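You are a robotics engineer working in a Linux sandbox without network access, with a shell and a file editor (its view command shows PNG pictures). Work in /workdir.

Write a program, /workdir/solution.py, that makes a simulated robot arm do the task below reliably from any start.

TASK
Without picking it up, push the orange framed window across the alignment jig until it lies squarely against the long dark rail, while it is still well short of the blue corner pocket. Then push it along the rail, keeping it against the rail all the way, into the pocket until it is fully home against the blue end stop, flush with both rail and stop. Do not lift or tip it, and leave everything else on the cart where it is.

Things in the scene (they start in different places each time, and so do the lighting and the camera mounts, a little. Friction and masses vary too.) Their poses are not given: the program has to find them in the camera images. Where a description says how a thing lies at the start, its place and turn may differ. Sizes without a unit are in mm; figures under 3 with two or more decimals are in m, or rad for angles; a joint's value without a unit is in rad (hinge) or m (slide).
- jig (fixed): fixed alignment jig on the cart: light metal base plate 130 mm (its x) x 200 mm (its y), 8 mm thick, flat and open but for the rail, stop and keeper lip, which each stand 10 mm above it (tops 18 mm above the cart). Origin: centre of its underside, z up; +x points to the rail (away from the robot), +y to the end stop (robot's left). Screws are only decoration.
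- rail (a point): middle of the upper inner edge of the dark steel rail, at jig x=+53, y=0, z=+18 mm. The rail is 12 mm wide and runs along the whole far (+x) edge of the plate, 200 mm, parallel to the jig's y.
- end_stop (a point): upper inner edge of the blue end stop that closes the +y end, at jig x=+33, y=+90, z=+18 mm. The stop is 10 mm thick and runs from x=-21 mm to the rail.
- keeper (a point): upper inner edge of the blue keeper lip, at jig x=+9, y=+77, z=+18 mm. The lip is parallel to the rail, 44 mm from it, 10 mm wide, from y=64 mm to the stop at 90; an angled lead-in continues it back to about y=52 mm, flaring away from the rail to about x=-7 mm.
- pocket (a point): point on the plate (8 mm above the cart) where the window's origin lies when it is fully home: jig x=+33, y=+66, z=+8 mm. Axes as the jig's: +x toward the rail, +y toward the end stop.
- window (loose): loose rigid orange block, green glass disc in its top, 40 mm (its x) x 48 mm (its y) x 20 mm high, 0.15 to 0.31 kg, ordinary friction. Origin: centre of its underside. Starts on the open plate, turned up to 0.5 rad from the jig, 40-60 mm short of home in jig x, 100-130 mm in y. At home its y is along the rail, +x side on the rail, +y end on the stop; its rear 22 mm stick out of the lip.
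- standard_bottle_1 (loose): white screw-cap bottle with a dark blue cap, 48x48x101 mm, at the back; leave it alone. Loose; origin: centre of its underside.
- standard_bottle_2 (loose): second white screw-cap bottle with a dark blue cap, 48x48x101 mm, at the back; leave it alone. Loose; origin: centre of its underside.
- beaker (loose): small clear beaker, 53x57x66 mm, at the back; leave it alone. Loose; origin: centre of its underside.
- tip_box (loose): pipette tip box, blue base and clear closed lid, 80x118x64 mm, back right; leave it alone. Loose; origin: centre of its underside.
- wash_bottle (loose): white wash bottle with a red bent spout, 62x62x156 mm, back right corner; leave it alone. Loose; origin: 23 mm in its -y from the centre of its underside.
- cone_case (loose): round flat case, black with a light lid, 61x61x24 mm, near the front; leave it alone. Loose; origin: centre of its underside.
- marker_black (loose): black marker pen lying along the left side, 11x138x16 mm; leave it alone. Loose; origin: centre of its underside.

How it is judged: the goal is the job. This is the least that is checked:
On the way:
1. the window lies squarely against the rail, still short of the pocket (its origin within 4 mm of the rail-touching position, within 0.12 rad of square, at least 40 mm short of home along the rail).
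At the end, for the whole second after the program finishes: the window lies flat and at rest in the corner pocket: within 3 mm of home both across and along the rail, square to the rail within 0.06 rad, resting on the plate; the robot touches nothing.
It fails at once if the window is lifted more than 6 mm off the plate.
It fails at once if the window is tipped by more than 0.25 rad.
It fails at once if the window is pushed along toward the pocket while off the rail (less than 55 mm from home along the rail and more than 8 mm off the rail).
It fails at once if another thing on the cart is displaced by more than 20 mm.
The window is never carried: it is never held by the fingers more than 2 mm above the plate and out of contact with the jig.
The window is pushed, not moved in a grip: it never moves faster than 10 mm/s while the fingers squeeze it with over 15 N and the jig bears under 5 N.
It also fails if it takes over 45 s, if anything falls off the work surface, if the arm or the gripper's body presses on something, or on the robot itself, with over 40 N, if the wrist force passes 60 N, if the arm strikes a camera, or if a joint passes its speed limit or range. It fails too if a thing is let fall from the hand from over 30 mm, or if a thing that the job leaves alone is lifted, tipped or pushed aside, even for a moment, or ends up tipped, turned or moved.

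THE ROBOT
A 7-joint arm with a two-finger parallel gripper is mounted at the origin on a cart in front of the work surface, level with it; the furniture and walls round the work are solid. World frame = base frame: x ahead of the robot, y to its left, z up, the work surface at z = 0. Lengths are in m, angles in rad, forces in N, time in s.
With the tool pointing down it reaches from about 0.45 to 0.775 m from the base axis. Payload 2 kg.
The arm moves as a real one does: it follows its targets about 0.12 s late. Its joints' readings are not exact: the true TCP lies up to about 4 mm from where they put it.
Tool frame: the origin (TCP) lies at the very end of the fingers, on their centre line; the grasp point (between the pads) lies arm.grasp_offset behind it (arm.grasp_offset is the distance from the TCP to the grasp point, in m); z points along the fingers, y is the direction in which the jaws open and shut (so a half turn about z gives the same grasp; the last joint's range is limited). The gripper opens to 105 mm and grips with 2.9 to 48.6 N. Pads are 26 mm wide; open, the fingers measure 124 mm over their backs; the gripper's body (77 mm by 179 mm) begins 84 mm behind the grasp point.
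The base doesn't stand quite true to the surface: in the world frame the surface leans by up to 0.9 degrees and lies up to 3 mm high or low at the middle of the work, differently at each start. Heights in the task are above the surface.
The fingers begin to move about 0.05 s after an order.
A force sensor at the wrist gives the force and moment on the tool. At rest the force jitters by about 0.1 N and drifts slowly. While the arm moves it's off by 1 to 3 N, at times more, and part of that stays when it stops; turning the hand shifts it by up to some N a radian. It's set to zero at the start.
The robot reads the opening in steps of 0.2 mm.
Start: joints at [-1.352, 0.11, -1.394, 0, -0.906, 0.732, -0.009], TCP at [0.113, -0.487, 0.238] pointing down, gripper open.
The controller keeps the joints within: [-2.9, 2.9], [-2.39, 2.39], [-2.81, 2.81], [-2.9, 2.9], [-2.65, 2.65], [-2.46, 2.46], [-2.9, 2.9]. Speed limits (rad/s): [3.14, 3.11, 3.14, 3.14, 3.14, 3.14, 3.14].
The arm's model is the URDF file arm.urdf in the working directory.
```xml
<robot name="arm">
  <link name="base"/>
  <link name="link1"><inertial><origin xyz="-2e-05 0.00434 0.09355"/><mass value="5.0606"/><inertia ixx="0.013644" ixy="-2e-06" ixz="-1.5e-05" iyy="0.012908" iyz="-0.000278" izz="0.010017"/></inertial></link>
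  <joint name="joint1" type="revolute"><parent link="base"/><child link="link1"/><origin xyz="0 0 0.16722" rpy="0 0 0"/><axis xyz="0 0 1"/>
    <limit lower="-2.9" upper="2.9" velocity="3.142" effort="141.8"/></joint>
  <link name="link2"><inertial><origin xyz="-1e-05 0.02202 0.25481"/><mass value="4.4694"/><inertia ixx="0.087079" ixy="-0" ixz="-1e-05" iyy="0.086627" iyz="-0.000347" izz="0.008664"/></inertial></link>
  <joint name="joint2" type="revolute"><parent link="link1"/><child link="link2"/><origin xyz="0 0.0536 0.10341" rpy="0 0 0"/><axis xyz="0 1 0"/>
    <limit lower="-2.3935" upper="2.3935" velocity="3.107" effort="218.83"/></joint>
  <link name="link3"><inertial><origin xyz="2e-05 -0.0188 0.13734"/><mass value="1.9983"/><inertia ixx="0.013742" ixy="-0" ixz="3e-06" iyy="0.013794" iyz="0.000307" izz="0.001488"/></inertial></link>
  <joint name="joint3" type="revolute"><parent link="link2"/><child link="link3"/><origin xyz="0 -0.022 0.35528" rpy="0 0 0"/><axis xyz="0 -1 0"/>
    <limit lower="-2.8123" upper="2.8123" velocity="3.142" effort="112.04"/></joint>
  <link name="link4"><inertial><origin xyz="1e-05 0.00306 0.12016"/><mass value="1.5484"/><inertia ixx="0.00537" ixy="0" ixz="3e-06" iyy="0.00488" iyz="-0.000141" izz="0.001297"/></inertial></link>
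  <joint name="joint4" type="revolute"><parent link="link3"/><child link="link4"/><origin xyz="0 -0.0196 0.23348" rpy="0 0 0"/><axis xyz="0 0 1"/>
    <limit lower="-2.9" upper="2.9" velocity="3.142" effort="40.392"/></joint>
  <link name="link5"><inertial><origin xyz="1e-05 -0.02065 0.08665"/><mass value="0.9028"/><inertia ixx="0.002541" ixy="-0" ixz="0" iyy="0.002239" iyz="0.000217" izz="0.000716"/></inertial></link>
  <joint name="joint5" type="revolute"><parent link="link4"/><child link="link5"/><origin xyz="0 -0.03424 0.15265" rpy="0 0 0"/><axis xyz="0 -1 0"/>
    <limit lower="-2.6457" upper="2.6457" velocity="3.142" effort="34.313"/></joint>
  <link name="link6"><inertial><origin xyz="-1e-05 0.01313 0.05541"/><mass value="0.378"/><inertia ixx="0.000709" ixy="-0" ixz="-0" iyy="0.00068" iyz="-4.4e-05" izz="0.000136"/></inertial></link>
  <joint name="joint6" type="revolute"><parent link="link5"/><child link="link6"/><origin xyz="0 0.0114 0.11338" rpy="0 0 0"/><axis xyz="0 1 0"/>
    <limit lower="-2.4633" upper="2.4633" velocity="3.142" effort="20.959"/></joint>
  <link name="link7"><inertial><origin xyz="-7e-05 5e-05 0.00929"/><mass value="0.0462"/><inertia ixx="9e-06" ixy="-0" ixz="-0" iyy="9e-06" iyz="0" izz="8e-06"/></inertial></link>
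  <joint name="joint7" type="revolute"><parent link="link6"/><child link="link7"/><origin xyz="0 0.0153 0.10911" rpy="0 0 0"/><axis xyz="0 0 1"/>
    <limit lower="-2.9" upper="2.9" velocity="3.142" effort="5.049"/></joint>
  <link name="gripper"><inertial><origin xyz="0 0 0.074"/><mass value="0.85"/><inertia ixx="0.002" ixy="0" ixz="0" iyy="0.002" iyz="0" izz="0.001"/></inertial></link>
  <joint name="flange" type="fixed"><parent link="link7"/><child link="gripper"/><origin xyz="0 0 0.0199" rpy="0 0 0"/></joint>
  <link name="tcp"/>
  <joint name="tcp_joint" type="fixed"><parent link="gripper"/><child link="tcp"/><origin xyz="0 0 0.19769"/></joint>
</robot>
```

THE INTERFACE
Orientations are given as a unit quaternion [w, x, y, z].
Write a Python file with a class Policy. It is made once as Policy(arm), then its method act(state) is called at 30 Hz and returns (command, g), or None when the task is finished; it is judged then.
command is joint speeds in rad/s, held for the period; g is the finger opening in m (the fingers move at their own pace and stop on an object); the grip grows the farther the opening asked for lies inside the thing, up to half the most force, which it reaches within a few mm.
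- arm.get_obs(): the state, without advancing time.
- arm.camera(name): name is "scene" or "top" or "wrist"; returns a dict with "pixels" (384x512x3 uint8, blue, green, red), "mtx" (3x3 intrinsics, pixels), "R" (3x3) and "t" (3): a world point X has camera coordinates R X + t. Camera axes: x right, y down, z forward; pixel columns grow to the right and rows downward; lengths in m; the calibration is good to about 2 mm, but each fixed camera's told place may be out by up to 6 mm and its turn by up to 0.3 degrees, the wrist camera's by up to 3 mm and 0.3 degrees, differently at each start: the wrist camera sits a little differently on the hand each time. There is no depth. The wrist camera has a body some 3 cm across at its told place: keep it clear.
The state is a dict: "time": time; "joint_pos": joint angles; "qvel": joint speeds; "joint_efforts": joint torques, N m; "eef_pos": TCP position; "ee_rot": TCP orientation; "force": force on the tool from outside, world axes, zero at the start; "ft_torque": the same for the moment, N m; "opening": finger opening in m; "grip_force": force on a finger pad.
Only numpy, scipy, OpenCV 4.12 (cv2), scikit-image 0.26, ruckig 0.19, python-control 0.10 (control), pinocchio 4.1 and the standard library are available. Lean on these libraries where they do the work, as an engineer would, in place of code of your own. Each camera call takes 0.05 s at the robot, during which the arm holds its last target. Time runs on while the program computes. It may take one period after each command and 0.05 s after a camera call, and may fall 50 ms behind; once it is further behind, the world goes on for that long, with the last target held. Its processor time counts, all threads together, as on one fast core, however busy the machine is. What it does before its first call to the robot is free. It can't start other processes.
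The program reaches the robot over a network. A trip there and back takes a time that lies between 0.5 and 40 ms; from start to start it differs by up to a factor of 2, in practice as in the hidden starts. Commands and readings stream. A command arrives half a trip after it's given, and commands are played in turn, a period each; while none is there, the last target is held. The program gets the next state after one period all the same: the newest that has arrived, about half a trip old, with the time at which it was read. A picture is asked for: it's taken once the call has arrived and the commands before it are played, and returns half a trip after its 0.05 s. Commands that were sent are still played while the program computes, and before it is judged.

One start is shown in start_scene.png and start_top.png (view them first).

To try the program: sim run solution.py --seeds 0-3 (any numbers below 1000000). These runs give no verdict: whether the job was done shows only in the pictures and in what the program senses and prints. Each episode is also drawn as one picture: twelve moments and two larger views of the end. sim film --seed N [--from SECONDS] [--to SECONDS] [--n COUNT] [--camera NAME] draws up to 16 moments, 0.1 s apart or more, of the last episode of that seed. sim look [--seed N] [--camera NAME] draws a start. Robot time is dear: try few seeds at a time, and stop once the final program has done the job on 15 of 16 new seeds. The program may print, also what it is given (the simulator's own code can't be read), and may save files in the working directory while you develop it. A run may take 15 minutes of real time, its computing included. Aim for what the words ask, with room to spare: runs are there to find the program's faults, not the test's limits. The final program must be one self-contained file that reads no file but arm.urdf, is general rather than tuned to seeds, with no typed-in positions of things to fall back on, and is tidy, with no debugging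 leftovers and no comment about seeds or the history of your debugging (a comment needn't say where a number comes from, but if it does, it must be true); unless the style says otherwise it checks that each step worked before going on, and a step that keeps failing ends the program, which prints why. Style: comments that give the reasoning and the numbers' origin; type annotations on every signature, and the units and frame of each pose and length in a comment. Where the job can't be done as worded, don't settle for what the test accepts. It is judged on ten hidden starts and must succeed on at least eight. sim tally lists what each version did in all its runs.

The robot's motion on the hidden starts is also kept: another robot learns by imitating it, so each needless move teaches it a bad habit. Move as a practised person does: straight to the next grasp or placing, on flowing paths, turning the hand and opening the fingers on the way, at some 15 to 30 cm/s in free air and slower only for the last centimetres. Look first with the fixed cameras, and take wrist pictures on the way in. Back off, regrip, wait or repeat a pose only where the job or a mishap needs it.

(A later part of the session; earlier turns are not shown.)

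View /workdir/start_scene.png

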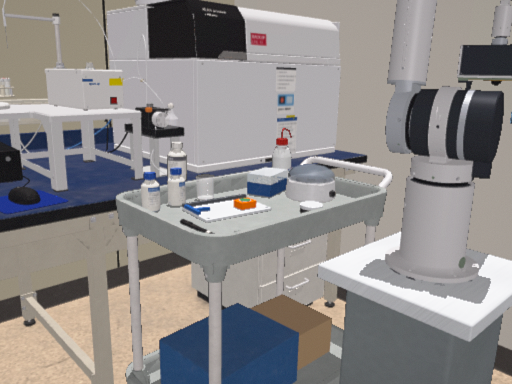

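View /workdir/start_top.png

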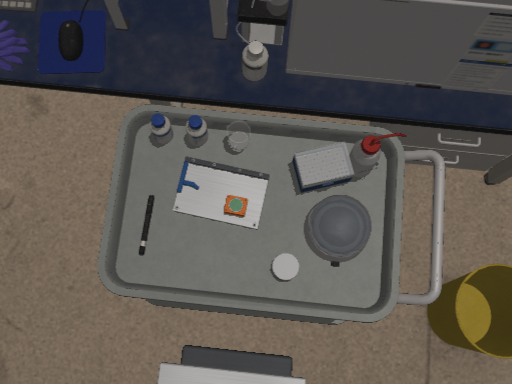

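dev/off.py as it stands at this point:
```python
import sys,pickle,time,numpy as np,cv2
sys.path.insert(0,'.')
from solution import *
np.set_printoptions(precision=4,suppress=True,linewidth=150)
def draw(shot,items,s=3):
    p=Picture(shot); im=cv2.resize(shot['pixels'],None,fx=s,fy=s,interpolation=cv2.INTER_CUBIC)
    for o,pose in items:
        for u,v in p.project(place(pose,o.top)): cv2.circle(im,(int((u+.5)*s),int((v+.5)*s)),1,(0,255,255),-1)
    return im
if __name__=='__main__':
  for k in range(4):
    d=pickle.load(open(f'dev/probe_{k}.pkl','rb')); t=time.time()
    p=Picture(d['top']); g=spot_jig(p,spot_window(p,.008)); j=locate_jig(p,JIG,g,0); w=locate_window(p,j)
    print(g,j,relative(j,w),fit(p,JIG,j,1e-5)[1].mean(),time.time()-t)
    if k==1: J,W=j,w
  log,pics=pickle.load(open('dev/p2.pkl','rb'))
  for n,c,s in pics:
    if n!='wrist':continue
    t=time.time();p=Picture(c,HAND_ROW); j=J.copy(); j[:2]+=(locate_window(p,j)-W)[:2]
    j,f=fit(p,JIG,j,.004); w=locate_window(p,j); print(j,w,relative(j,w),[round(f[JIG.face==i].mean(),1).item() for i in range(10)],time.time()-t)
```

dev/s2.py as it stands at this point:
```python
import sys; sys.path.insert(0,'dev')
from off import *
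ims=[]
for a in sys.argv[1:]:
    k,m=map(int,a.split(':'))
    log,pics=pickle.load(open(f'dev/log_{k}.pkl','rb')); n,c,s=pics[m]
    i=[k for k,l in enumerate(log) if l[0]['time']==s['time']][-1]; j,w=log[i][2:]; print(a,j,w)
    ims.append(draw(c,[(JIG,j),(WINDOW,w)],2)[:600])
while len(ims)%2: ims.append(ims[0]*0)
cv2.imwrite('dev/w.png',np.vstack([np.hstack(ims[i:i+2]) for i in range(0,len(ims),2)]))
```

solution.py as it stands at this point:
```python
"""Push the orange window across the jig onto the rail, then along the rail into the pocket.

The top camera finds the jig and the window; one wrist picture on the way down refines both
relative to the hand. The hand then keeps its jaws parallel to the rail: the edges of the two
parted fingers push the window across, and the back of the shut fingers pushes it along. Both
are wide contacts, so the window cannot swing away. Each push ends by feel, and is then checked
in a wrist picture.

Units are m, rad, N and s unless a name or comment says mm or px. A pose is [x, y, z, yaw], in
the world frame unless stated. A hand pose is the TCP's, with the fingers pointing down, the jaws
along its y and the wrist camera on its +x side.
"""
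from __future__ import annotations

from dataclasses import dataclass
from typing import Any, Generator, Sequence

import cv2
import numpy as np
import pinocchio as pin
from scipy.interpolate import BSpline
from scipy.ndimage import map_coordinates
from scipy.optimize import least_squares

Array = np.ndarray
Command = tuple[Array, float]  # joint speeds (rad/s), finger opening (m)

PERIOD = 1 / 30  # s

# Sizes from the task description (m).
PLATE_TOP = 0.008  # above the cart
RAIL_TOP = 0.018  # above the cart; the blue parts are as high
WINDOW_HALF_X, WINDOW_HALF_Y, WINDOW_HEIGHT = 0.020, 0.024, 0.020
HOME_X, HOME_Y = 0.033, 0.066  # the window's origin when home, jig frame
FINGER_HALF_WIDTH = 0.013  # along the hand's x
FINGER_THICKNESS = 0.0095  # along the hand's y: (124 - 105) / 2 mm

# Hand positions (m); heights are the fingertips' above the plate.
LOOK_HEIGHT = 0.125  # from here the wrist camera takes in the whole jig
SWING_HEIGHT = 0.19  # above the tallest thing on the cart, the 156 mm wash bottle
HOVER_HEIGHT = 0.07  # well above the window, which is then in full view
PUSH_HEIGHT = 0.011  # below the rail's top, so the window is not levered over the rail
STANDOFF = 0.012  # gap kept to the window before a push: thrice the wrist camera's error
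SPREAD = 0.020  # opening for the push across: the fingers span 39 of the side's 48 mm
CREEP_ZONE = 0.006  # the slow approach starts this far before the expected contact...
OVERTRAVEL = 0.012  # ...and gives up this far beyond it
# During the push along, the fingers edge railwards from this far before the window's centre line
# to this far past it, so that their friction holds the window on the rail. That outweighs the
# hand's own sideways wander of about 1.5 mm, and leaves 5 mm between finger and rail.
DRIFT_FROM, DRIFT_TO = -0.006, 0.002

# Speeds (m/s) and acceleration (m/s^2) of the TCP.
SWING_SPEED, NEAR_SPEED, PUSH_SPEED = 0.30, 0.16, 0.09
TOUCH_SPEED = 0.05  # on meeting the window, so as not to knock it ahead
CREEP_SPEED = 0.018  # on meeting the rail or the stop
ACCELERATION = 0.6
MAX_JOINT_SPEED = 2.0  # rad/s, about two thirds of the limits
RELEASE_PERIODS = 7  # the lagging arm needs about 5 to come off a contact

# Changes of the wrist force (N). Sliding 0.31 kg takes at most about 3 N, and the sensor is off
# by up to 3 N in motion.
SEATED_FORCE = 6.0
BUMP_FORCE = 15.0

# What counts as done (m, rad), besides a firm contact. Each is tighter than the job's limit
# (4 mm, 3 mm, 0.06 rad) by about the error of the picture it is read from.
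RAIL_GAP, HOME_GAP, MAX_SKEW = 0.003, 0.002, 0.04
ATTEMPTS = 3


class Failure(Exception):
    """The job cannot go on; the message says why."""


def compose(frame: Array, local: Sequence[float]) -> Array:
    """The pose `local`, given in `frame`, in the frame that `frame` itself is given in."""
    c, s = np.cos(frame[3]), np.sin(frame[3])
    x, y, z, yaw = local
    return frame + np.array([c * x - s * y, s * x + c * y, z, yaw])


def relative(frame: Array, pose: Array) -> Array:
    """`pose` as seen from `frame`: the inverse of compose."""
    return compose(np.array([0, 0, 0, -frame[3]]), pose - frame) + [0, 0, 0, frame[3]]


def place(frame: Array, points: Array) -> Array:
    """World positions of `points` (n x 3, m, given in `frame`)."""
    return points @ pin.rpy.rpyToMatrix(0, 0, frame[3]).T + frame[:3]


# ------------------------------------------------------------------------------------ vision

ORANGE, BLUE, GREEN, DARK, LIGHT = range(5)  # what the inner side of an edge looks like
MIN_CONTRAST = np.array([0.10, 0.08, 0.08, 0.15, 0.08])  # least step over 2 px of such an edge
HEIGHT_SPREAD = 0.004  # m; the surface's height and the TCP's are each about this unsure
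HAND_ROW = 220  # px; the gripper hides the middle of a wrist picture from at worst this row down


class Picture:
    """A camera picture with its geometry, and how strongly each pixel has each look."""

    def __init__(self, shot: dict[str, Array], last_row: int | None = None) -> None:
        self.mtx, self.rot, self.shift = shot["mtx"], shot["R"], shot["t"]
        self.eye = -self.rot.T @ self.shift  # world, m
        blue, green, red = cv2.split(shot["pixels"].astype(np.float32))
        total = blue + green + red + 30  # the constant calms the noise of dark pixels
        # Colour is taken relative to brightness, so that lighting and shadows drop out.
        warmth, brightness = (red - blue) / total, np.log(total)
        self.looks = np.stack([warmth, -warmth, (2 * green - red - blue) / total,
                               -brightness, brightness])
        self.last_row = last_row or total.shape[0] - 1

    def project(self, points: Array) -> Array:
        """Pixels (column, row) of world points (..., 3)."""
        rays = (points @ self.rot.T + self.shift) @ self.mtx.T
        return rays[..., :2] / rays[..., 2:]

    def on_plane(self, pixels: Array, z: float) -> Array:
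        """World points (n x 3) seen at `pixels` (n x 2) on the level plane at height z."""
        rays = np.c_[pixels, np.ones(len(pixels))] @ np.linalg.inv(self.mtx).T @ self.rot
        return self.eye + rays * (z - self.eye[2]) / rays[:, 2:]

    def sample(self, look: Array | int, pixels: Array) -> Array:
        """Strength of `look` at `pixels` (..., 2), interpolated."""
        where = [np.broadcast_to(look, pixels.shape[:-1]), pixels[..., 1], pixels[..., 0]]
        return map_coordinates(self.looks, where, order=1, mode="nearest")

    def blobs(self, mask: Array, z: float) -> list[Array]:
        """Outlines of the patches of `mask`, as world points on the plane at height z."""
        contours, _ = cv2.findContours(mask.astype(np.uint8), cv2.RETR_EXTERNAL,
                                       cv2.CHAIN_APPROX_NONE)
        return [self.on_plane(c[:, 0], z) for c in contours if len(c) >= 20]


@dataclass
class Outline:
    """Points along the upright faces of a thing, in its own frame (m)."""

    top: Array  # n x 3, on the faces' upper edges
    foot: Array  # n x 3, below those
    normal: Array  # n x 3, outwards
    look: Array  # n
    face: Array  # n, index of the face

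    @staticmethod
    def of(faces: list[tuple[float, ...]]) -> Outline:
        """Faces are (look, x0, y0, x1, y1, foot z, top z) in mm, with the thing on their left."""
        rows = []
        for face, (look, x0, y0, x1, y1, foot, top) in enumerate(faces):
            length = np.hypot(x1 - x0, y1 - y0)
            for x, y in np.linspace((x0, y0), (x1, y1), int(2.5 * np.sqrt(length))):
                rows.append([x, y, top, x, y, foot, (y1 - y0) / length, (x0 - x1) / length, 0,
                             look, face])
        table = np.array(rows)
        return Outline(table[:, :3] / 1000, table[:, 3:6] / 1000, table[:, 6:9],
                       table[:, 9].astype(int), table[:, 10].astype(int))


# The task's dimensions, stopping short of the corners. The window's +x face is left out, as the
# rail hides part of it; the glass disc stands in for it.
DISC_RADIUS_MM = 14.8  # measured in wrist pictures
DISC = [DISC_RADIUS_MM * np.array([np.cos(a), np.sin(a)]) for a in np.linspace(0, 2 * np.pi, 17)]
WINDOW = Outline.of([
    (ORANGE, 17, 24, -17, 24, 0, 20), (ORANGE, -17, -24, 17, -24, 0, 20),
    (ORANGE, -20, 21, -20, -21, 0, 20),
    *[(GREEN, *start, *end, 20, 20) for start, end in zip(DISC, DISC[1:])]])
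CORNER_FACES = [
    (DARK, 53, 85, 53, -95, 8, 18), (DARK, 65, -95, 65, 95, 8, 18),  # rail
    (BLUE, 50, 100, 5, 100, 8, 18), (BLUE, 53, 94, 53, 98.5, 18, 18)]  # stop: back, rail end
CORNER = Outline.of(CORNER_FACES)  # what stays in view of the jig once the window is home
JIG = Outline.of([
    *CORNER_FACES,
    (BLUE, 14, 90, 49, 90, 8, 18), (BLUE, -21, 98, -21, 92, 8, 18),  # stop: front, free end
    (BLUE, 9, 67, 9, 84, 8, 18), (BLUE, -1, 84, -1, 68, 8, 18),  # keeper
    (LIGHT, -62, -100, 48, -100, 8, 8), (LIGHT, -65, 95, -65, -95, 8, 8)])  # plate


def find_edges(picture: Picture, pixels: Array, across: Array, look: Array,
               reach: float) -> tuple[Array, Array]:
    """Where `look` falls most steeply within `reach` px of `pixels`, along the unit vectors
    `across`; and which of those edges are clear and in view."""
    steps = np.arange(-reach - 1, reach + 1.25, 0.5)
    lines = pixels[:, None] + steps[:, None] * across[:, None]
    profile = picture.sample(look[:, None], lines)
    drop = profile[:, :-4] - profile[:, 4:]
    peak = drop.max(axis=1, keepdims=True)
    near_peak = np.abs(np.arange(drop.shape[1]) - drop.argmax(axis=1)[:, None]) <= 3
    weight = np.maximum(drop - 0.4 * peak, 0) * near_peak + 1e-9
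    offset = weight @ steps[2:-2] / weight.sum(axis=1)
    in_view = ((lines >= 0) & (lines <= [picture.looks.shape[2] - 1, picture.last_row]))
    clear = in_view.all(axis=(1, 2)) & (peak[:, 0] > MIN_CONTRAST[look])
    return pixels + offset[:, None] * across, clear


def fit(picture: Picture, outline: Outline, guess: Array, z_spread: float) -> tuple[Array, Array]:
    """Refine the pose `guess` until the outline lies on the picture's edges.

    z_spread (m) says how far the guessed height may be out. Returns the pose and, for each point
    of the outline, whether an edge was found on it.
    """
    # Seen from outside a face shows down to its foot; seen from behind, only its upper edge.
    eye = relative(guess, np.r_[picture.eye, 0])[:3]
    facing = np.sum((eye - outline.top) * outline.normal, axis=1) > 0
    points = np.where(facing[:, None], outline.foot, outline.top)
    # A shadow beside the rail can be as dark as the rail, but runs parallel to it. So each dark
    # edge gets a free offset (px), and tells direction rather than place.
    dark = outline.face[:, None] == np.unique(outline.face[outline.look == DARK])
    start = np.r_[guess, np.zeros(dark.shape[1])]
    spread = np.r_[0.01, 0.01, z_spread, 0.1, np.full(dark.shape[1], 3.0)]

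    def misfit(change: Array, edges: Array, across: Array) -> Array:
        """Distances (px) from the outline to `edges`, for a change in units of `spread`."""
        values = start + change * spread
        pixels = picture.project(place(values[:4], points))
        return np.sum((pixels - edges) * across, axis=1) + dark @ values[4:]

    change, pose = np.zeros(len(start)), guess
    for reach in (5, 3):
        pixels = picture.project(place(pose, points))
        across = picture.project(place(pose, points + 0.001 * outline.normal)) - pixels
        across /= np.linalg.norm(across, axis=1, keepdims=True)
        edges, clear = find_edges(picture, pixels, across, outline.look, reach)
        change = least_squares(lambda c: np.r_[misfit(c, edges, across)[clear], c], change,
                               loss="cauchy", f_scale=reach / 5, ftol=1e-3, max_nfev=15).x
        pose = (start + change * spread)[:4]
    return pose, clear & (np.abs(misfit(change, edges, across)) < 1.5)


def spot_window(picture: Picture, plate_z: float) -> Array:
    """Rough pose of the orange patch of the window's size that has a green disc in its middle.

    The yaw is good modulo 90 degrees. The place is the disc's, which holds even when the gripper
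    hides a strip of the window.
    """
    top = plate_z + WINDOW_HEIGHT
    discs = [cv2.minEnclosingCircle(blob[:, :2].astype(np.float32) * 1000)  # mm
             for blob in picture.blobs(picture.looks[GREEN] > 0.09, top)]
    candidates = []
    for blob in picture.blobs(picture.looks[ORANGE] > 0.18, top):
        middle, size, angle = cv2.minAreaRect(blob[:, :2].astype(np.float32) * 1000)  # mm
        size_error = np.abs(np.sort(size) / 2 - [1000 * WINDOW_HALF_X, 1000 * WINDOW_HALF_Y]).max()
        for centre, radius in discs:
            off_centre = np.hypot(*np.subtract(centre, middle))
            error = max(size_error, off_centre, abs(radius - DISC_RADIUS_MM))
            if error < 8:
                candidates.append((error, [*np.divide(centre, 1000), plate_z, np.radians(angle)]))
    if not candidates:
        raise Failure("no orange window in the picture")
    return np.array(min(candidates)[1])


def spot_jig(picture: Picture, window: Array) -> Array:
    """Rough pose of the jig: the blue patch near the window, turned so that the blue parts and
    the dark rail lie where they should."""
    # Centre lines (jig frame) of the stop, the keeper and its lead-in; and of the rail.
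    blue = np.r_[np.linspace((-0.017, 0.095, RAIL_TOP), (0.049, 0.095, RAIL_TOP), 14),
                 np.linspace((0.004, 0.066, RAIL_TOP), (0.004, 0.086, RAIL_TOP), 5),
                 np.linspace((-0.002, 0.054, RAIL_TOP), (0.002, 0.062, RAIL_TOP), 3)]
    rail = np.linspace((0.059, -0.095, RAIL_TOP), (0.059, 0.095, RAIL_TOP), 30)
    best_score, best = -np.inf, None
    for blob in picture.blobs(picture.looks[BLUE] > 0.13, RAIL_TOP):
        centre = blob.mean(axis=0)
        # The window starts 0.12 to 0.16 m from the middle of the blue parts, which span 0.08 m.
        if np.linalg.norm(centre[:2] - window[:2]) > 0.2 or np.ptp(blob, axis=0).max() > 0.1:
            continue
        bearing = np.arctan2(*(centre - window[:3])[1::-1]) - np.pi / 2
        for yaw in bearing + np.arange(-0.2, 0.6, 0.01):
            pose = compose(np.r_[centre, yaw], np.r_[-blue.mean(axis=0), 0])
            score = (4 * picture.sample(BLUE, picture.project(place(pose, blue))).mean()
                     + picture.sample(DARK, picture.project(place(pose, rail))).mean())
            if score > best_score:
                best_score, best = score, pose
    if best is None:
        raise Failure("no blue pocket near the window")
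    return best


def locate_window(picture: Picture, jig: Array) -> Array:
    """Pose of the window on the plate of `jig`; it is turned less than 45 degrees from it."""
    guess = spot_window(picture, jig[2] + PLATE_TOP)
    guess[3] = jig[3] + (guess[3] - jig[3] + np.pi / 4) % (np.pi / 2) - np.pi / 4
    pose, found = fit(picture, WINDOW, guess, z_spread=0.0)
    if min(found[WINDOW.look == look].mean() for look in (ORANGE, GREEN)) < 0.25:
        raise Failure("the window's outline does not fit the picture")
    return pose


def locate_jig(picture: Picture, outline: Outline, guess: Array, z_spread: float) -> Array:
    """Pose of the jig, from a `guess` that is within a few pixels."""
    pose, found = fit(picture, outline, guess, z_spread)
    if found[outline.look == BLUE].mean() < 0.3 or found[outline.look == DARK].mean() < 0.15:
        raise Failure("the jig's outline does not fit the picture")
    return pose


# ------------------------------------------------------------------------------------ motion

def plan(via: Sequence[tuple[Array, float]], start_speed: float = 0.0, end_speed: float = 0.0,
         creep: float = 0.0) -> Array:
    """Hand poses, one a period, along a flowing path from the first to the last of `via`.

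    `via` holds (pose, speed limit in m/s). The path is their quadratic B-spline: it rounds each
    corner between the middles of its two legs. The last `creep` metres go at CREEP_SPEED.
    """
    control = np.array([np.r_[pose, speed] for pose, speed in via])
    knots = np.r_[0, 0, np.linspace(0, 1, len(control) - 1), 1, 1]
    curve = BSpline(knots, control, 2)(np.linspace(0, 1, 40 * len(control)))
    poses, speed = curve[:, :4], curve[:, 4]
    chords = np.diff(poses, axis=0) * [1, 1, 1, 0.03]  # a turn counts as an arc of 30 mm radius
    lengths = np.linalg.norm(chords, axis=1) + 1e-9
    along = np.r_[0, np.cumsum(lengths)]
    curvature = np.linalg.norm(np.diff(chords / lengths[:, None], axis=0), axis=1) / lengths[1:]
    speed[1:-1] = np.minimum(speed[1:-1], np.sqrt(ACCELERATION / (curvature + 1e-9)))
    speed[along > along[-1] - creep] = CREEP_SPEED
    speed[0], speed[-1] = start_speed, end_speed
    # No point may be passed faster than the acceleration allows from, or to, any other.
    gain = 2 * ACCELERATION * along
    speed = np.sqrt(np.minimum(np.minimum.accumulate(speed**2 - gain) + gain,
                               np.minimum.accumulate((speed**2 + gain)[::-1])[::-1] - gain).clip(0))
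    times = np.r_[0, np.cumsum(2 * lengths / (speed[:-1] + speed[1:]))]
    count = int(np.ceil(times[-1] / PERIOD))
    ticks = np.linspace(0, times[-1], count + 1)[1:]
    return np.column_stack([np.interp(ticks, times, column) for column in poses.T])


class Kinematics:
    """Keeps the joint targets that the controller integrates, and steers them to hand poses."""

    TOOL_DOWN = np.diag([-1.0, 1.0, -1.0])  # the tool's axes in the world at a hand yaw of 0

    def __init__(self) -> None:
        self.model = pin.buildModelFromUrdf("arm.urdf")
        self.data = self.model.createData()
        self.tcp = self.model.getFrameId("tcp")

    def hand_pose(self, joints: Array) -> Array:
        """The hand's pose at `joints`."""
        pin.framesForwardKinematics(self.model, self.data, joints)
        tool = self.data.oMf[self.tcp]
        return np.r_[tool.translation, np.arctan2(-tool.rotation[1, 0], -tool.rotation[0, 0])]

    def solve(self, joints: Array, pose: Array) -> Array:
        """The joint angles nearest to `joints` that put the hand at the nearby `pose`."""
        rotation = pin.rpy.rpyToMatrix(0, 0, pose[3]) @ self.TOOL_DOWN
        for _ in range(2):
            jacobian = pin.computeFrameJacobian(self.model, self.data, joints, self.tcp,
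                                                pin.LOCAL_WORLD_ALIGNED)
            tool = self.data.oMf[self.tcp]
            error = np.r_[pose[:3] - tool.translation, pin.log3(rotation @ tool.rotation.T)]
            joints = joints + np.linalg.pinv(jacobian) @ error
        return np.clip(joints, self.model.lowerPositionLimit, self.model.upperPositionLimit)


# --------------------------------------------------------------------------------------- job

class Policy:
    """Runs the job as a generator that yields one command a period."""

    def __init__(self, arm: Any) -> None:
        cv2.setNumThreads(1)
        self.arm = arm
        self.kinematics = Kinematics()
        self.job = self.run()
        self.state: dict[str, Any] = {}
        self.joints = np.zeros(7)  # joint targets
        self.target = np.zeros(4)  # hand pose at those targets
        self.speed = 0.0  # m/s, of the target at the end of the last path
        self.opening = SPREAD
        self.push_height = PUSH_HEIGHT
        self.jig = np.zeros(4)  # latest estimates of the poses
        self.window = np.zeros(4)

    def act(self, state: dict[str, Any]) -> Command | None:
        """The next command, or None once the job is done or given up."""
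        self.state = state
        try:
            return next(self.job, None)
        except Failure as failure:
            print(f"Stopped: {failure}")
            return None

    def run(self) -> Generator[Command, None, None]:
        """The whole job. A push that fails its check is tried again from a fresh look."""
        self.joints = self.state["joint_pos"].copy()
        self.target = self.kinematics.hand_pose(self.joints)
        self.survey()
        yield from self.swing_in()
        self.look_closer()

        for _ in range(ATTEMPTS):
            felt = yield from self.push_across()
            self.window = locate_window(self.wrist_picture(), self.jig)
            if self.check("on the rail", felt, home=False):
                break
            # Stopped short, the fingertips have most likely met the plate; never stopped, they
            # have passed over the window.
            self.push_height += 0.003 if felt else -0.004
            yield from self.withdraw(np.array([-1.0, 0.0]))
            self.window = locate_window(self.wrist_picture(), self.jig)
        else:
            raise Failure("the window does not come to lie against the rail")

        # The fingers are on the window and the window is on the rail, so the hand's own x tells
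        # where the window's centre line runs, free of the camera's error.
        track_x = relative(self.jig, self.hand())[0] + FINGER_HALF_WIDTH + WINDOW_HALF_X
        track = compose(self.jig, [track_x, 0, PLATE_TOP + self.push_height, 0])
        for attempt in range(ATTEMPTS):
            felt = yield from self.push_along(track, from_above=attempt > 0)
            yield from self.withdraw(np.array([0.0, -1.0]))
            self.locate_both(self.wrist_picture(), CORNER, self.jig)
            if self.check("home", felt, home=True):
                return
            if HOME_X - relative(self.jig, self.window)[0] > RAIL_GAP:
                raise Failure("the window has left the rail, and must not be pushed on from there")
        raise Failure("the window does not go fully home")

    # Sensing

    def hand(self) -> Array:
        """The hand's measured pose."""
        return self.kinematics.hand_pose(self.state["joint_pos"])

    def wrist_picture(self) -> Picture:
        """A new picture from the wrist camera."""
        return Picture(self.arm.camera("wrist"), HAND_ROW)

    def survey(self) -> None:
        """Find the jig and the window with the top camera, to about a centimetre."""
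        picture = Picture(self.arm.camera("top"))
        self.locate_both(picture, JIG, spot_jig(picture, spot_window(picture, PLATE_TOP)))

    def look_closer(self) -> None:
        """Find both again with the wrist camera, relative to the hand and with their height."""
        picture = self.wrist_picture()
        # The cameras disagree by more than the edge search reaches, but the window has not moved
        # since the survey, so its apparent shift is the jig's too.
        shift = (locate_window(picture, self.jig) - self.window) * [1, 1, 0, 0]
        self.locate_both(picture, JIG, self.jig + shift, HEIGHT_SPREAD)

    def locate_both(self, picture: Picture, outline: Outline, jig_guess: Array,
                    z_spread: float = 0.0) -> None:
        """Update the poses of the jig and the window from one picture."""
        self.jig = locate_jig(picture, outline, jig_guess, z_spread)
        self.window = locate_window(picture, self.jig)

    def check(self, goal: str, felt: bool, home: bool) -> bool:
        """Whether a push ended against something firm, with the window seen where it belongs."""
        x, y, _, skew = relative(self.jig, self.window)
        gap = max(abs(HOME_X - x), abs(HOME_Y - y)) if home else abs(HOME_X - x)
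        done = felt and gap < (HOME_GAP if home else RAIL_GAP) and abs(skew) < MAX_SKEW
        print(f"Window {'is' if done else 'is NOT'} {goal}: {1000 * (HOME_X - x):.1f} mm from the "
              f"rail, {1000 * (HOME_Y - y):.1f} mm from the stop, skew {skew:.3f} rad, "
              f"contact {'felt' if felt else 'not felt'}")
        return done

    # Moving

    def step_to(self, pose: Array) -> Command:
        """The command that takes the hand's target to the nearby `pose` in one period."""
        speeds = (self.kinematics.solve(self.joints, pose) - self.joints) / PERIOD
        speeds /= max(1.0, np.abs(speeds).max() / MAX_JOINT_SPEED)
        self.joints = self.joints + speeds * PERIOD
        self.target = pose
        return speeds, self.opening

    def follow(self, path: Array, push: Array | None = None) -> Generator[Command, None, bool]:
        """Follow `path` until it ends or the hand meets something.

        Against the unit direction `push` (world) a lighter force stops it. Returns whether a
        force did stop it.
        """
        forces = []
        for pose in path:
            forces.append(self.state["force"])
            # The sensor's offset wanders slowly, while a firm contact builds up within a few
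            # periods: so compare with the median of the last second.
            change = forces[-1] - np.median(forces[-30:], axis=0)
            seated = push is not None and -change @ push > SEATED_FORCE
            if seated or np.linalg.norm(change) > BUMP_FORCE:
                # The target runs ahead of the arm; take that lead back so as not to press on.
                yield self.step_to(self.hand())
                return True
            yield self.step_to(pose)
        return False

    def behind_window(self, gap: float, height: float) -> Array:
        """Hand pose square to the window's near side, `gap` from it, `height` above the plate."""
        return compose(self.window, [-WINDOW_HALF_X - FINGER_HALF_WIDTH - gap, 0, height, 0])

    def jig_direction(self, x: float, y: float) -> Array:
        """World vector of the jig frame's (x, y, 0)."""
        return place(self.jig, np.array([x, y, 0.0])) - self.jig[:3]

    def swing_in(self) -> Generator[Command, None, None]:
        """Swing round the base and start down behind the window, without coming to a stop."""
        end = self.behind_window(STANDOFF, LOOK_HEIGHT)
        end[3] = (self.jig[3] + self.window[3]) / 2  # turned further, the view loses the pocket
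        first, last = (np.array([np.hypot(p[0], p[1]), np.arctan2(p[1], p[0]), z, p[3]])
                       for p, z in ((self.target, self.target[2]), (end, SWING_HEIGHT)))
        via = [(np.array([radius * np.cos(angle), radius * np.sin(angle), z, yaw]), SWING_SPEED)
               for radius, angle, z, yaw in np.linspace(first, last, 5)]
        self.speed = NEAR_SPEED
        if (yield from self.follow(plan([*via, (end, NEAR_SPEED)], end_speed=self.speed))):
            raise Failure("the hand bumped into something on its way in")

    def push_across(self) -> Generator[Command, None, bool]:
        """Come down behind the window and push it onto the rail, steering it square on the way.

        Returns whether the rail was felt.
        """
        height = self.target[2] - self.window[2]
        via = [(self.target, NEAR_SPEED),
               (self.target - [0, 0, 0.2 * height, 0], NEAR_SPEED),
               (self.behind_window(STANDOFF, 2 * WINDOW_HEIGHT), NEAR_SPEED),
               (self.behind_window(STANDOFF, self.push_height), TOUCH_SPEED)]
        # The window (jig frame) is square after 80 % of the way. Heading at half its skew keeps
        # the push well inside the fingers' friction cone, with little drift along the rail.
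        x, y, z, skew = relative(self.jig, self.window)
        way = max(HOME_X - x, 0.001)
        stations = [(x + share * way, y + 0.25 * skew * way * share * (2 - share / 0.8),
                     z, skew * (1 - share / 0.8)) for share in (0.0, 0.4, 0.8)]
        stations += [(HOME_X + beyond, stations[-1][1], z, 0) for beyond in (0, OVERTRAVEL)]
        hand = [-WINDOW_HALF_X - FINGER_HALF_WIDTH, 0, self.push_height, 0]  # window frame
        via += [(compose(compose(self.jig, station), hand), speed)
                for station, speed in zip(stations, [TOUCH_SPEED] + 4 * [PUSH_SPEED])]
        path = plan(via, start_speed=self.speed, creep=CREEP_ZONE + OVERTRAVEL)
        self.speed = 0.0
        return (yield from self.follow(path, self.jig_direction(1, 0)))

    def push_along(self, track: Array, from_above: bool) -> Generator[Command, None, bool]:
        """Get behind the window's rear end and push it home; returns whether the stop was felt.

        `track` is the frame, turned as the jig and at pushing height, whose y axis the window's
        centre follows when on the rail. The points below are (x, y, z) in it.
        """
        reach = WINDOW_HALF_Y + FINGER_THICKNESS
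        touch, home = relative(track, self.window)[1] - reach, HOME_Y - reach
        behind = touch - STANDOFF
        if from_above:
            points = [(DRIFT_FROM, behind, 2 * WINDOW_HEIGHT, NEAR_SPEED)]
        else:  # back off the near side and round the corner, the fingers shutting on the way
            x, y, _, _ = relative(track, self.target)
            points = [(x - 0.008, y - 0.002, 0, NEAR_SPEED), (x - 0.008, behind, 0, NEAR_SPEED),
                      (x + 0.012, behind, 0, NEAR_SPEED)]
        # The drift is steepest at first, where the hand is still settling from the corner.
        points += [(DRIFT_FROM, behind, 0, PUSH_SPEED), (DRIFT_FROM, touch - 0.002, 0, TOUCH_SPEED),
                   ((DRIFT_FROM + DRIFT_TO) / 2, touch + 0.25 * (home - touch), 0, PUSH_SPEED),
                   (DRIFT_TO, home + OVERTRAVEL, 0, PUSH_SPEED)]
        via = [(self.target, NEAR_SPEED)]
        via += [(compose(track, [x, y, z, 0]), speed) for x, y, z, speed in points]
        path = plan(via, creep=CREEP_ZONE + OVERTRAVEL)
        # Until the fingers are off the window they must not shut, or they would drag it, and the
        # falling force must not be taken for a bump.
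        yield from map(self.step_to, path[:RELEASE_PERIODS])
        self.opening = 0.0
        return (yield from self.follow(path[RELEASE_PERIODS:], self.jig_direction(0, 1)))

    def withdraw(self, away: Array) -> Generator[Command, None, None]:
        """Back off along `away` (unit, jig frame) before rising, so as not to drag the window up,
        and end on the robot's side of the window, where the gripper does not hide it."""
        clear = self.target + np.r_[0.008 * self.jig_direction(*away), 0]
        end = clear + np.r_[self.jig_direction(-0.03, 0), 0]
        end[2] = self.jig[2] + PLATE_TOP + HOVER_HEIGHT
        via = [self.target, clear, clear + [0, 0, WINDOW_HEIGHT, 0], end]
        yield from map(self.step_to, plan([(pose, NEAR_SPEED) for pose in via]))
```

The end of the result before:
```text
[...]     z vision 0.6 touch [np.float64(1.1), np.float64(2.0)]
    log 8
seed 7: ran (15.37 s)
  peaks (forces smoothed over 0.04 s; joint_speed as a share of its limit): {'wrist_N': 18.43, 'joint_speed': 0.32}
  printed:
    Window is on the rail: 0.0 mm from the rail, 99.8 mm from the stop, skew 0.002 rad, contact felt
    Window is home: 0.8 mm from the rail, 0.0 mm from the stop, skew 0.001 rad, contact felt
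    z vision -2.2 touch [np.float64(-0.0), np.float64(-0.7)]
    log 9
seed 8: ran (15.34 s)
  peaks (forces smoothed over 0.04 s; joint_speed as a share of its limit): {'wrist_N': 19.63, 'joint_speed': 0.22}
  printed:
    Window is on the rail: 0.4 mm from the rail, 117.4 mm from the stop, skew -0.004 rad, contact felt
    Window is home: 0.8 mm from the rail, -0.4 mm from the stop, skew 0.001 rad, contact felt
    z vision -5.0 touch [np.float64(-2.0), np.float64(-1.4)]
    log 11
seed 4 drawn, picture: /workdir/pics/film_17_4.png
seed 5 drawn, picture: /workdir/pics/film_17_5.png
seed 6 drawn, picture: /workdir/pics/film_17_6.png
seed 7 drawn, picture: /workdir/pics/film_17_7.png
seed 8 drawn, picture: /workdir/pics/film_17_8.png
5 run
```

```bash
cd /workdir; python - <<'E'
s=open('solution.py').read()
def R(a,b):
    global s
    assert s.count(a)==1,a
    s=s.replace(a,b)
R("""    # Centre lines (jig frame) of the stop, the keeper and its lead-in; and of the rail.""","""    # Jig frame: centre lines of the stop, the keeper and its lead-in; and a line either side of
    # the rail's bright screws.""")
R("rail = np.linspace((0.059, -0.095, RAIL_TOP), (0.059, 0.095, RAIL_TOP), 30)","rail = np.array([(x, y, RAIL_TOP) for x in (0.055, 0.063) for y in np.linspace(-0.09, 0.09, 20)])")
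R("PUSH_HEIGHT = 0.011  # below the rail's top, so the window is not levered over the rail","PUSH_HEIGHT = 0.009  # clear of the plate, yet too low to lever the window over the 10 mm rail")
R("HAND_ROW = 220","HEIGHT_BIAS = 0.003  # m; the fit puts the plate this low (mean of trial touches on the plate)\nHAND_ROW = 220")
R("""        self.locate_both(picture, JIG, self.jig + shift, HEIGHT_SPREAD)
""","""        self.locate_both(picture, JIG, self.jig + shift, HEIGHT_SPREAD)
        # The camera's mount makes the fitted height no surer than the nominal z = 0, so the
        # fingertips go by the mean of the two.
        self.push_height = PUSH_HEIGHT + (self.jig[2] + HEIGHT_BIAS) / 2 - self.jig[2]
""")
R("        self.push_height = PUSH_HEIGHT\n","        self.push_height = PUSH_HEIGHT  # m, above the plate as fitted\n")
open('solution.py','w').write(s)
E
python dev/off.py | head -4
cat > dev/sum.py <<'E'
import sys; sys.path.insert(0,'dev')
from off import *
np.set_printoptions(precision=1)
K=Kinematics()
for k in sys.argv[1:]:
    log,pics=pickle.load(open(f'dev/log_{k}.pkl','rb'))
    W=[(c,s) for n,c,s in pics if n=='wrist']; T=[s['time'] for c,s in W]
    i=[i for i,l in enumerate(log) if l[0]['time']==T[0]][-1]; J,w=log[i][2:]
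    t=np.array([l[0]['time'] for l in log]);F=np.array([pin.rpy.rpyToMatrix(0,0,-J[3])@l[0]['force'] for l in log]);H=np.array([relative(J,K.hand_pose(l[0]['joint_pos'])) for l in log])*1000
    m=t<=T[-1]; sl=(t>T[1]+.9)&m&(H[:,1]>relative(J,w)[1]*1000-30)&(H[:,1]<22)&(H[:,2]<25)&(H[:,0]>20)
    q=np.array([l[0]['joint_pos'] for l in log])
    print(k,np.round(T,1),'win',relative(J,w)*[1e3,1e3,0,100],'maxF',np.linalg.norm(F[m],axis=1).max().round(1),'slide',F[sl].min(0),F[sl].max(0),'x',H[sl][::5,0],'minz',H[m,2].min().round(1),'q',abs(q).max(0))
E
python dev/sum.py 6 7 8 9 10 11
```

View /workdir/pics/film_17_7.png

```text
[0.5126 0.0814 0.     0.03  ] [0.5147 0.0816 0.     0.0504] [-0.0252 -0.0522  0.008  -0.1377] 1.0 0.12397503852844238
[0.4361 0.098  0.     0.1924] [0.4383 0.0981 0.     0.2123] [-0.0149 -0.0561  0.008   0.2153] 1.0 0.07077264785766602
[ 0.5194  0.1046  0.     -0.3084] [ 0.5205  0.1033  0.     -0.2955] [-0.01   -0.0401  0.008   0.432 ] 1.0 0.09236359596252441
[0.451  0.0932 0.     0.0439] [0.4532 0.0929 0.     0.0655] [-0.0101 -0.0507  0.008   0.037 ] 1.0 0.08876800537109375
6 [2.7 5.  8.5] win [-14.4 -56.2   0.   20.8] maxF 10.3 slide [-1.  -0.4 -0.9] [1.1 1.9 1.4] x [30.8 32.9 33.1 33.3 33.8 35.  35.2 35.3] minz 16.7 q [1.4 0.3 2.  0.  1.  0.7 0.4]
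7 [2.7 4.9 8.7] win [-14.2 -52.9   0.  -12.4] maxF 13.2 slide [-0.8 -1.5 -1.1] [1.3 0.2 0.5] x [27.3 28.6 29.9 30.8 31.6 32.3 32.9 33.6] minz 16.7 q [1.4 0.5 1.8 0.  0.9 0.7 0.4]
8 [2.8 4.9 8.7] win [ -6.4 -46.7   0.    2.8] maxF 12.7 slide [-2.6 -2.2 -0.5] [-1.2 -0.1  1.2] x [28.4 30.  31.2 32.1 32.9 33.6 34.3 35. ] minz 16.6 q [1.4 0.3 1.9 0.  0.9 0.7 0.3]
9 [2.6 5.  8.5] win [-20.7 -41.    0.   51.9] maxF 12.7 slide [-2.1 -1.3 -0.4] [-0.1  0.8  1. ] x [28.  29.3 30.9 31.9 32.8 33.6 34.4] minz 16.6 q [1.4 0.4 1.9 0.  0.9 0.7 0.4]
10 [2.8 5.  8.7] win [-21.9 -55.1   0.   20.6] maxF 12.6 slide [-2.4 -4.2 -1.2] [ 0.7 -0.8  1.8] x [25.8 27.2 28.6 29.6 29.7 30.1 30.2 29.9] minz 16.6 q [1.4 0.4 1.9 0.  0.9 0.7 0.3]
11 [2.8 5.  8.7] win [ -9.1 -52.5   0.    7.3] maxF 12.9 slide [ 0.2 -1.2 -1.2] [2.1 0.2 2.2] x [28.9 29.9 30.8 31.5 32.7 34.4 34.9 35.3] minz 16.7 q [1.4 0.3 1.9 0.  0.9 0.7 0.2]
```

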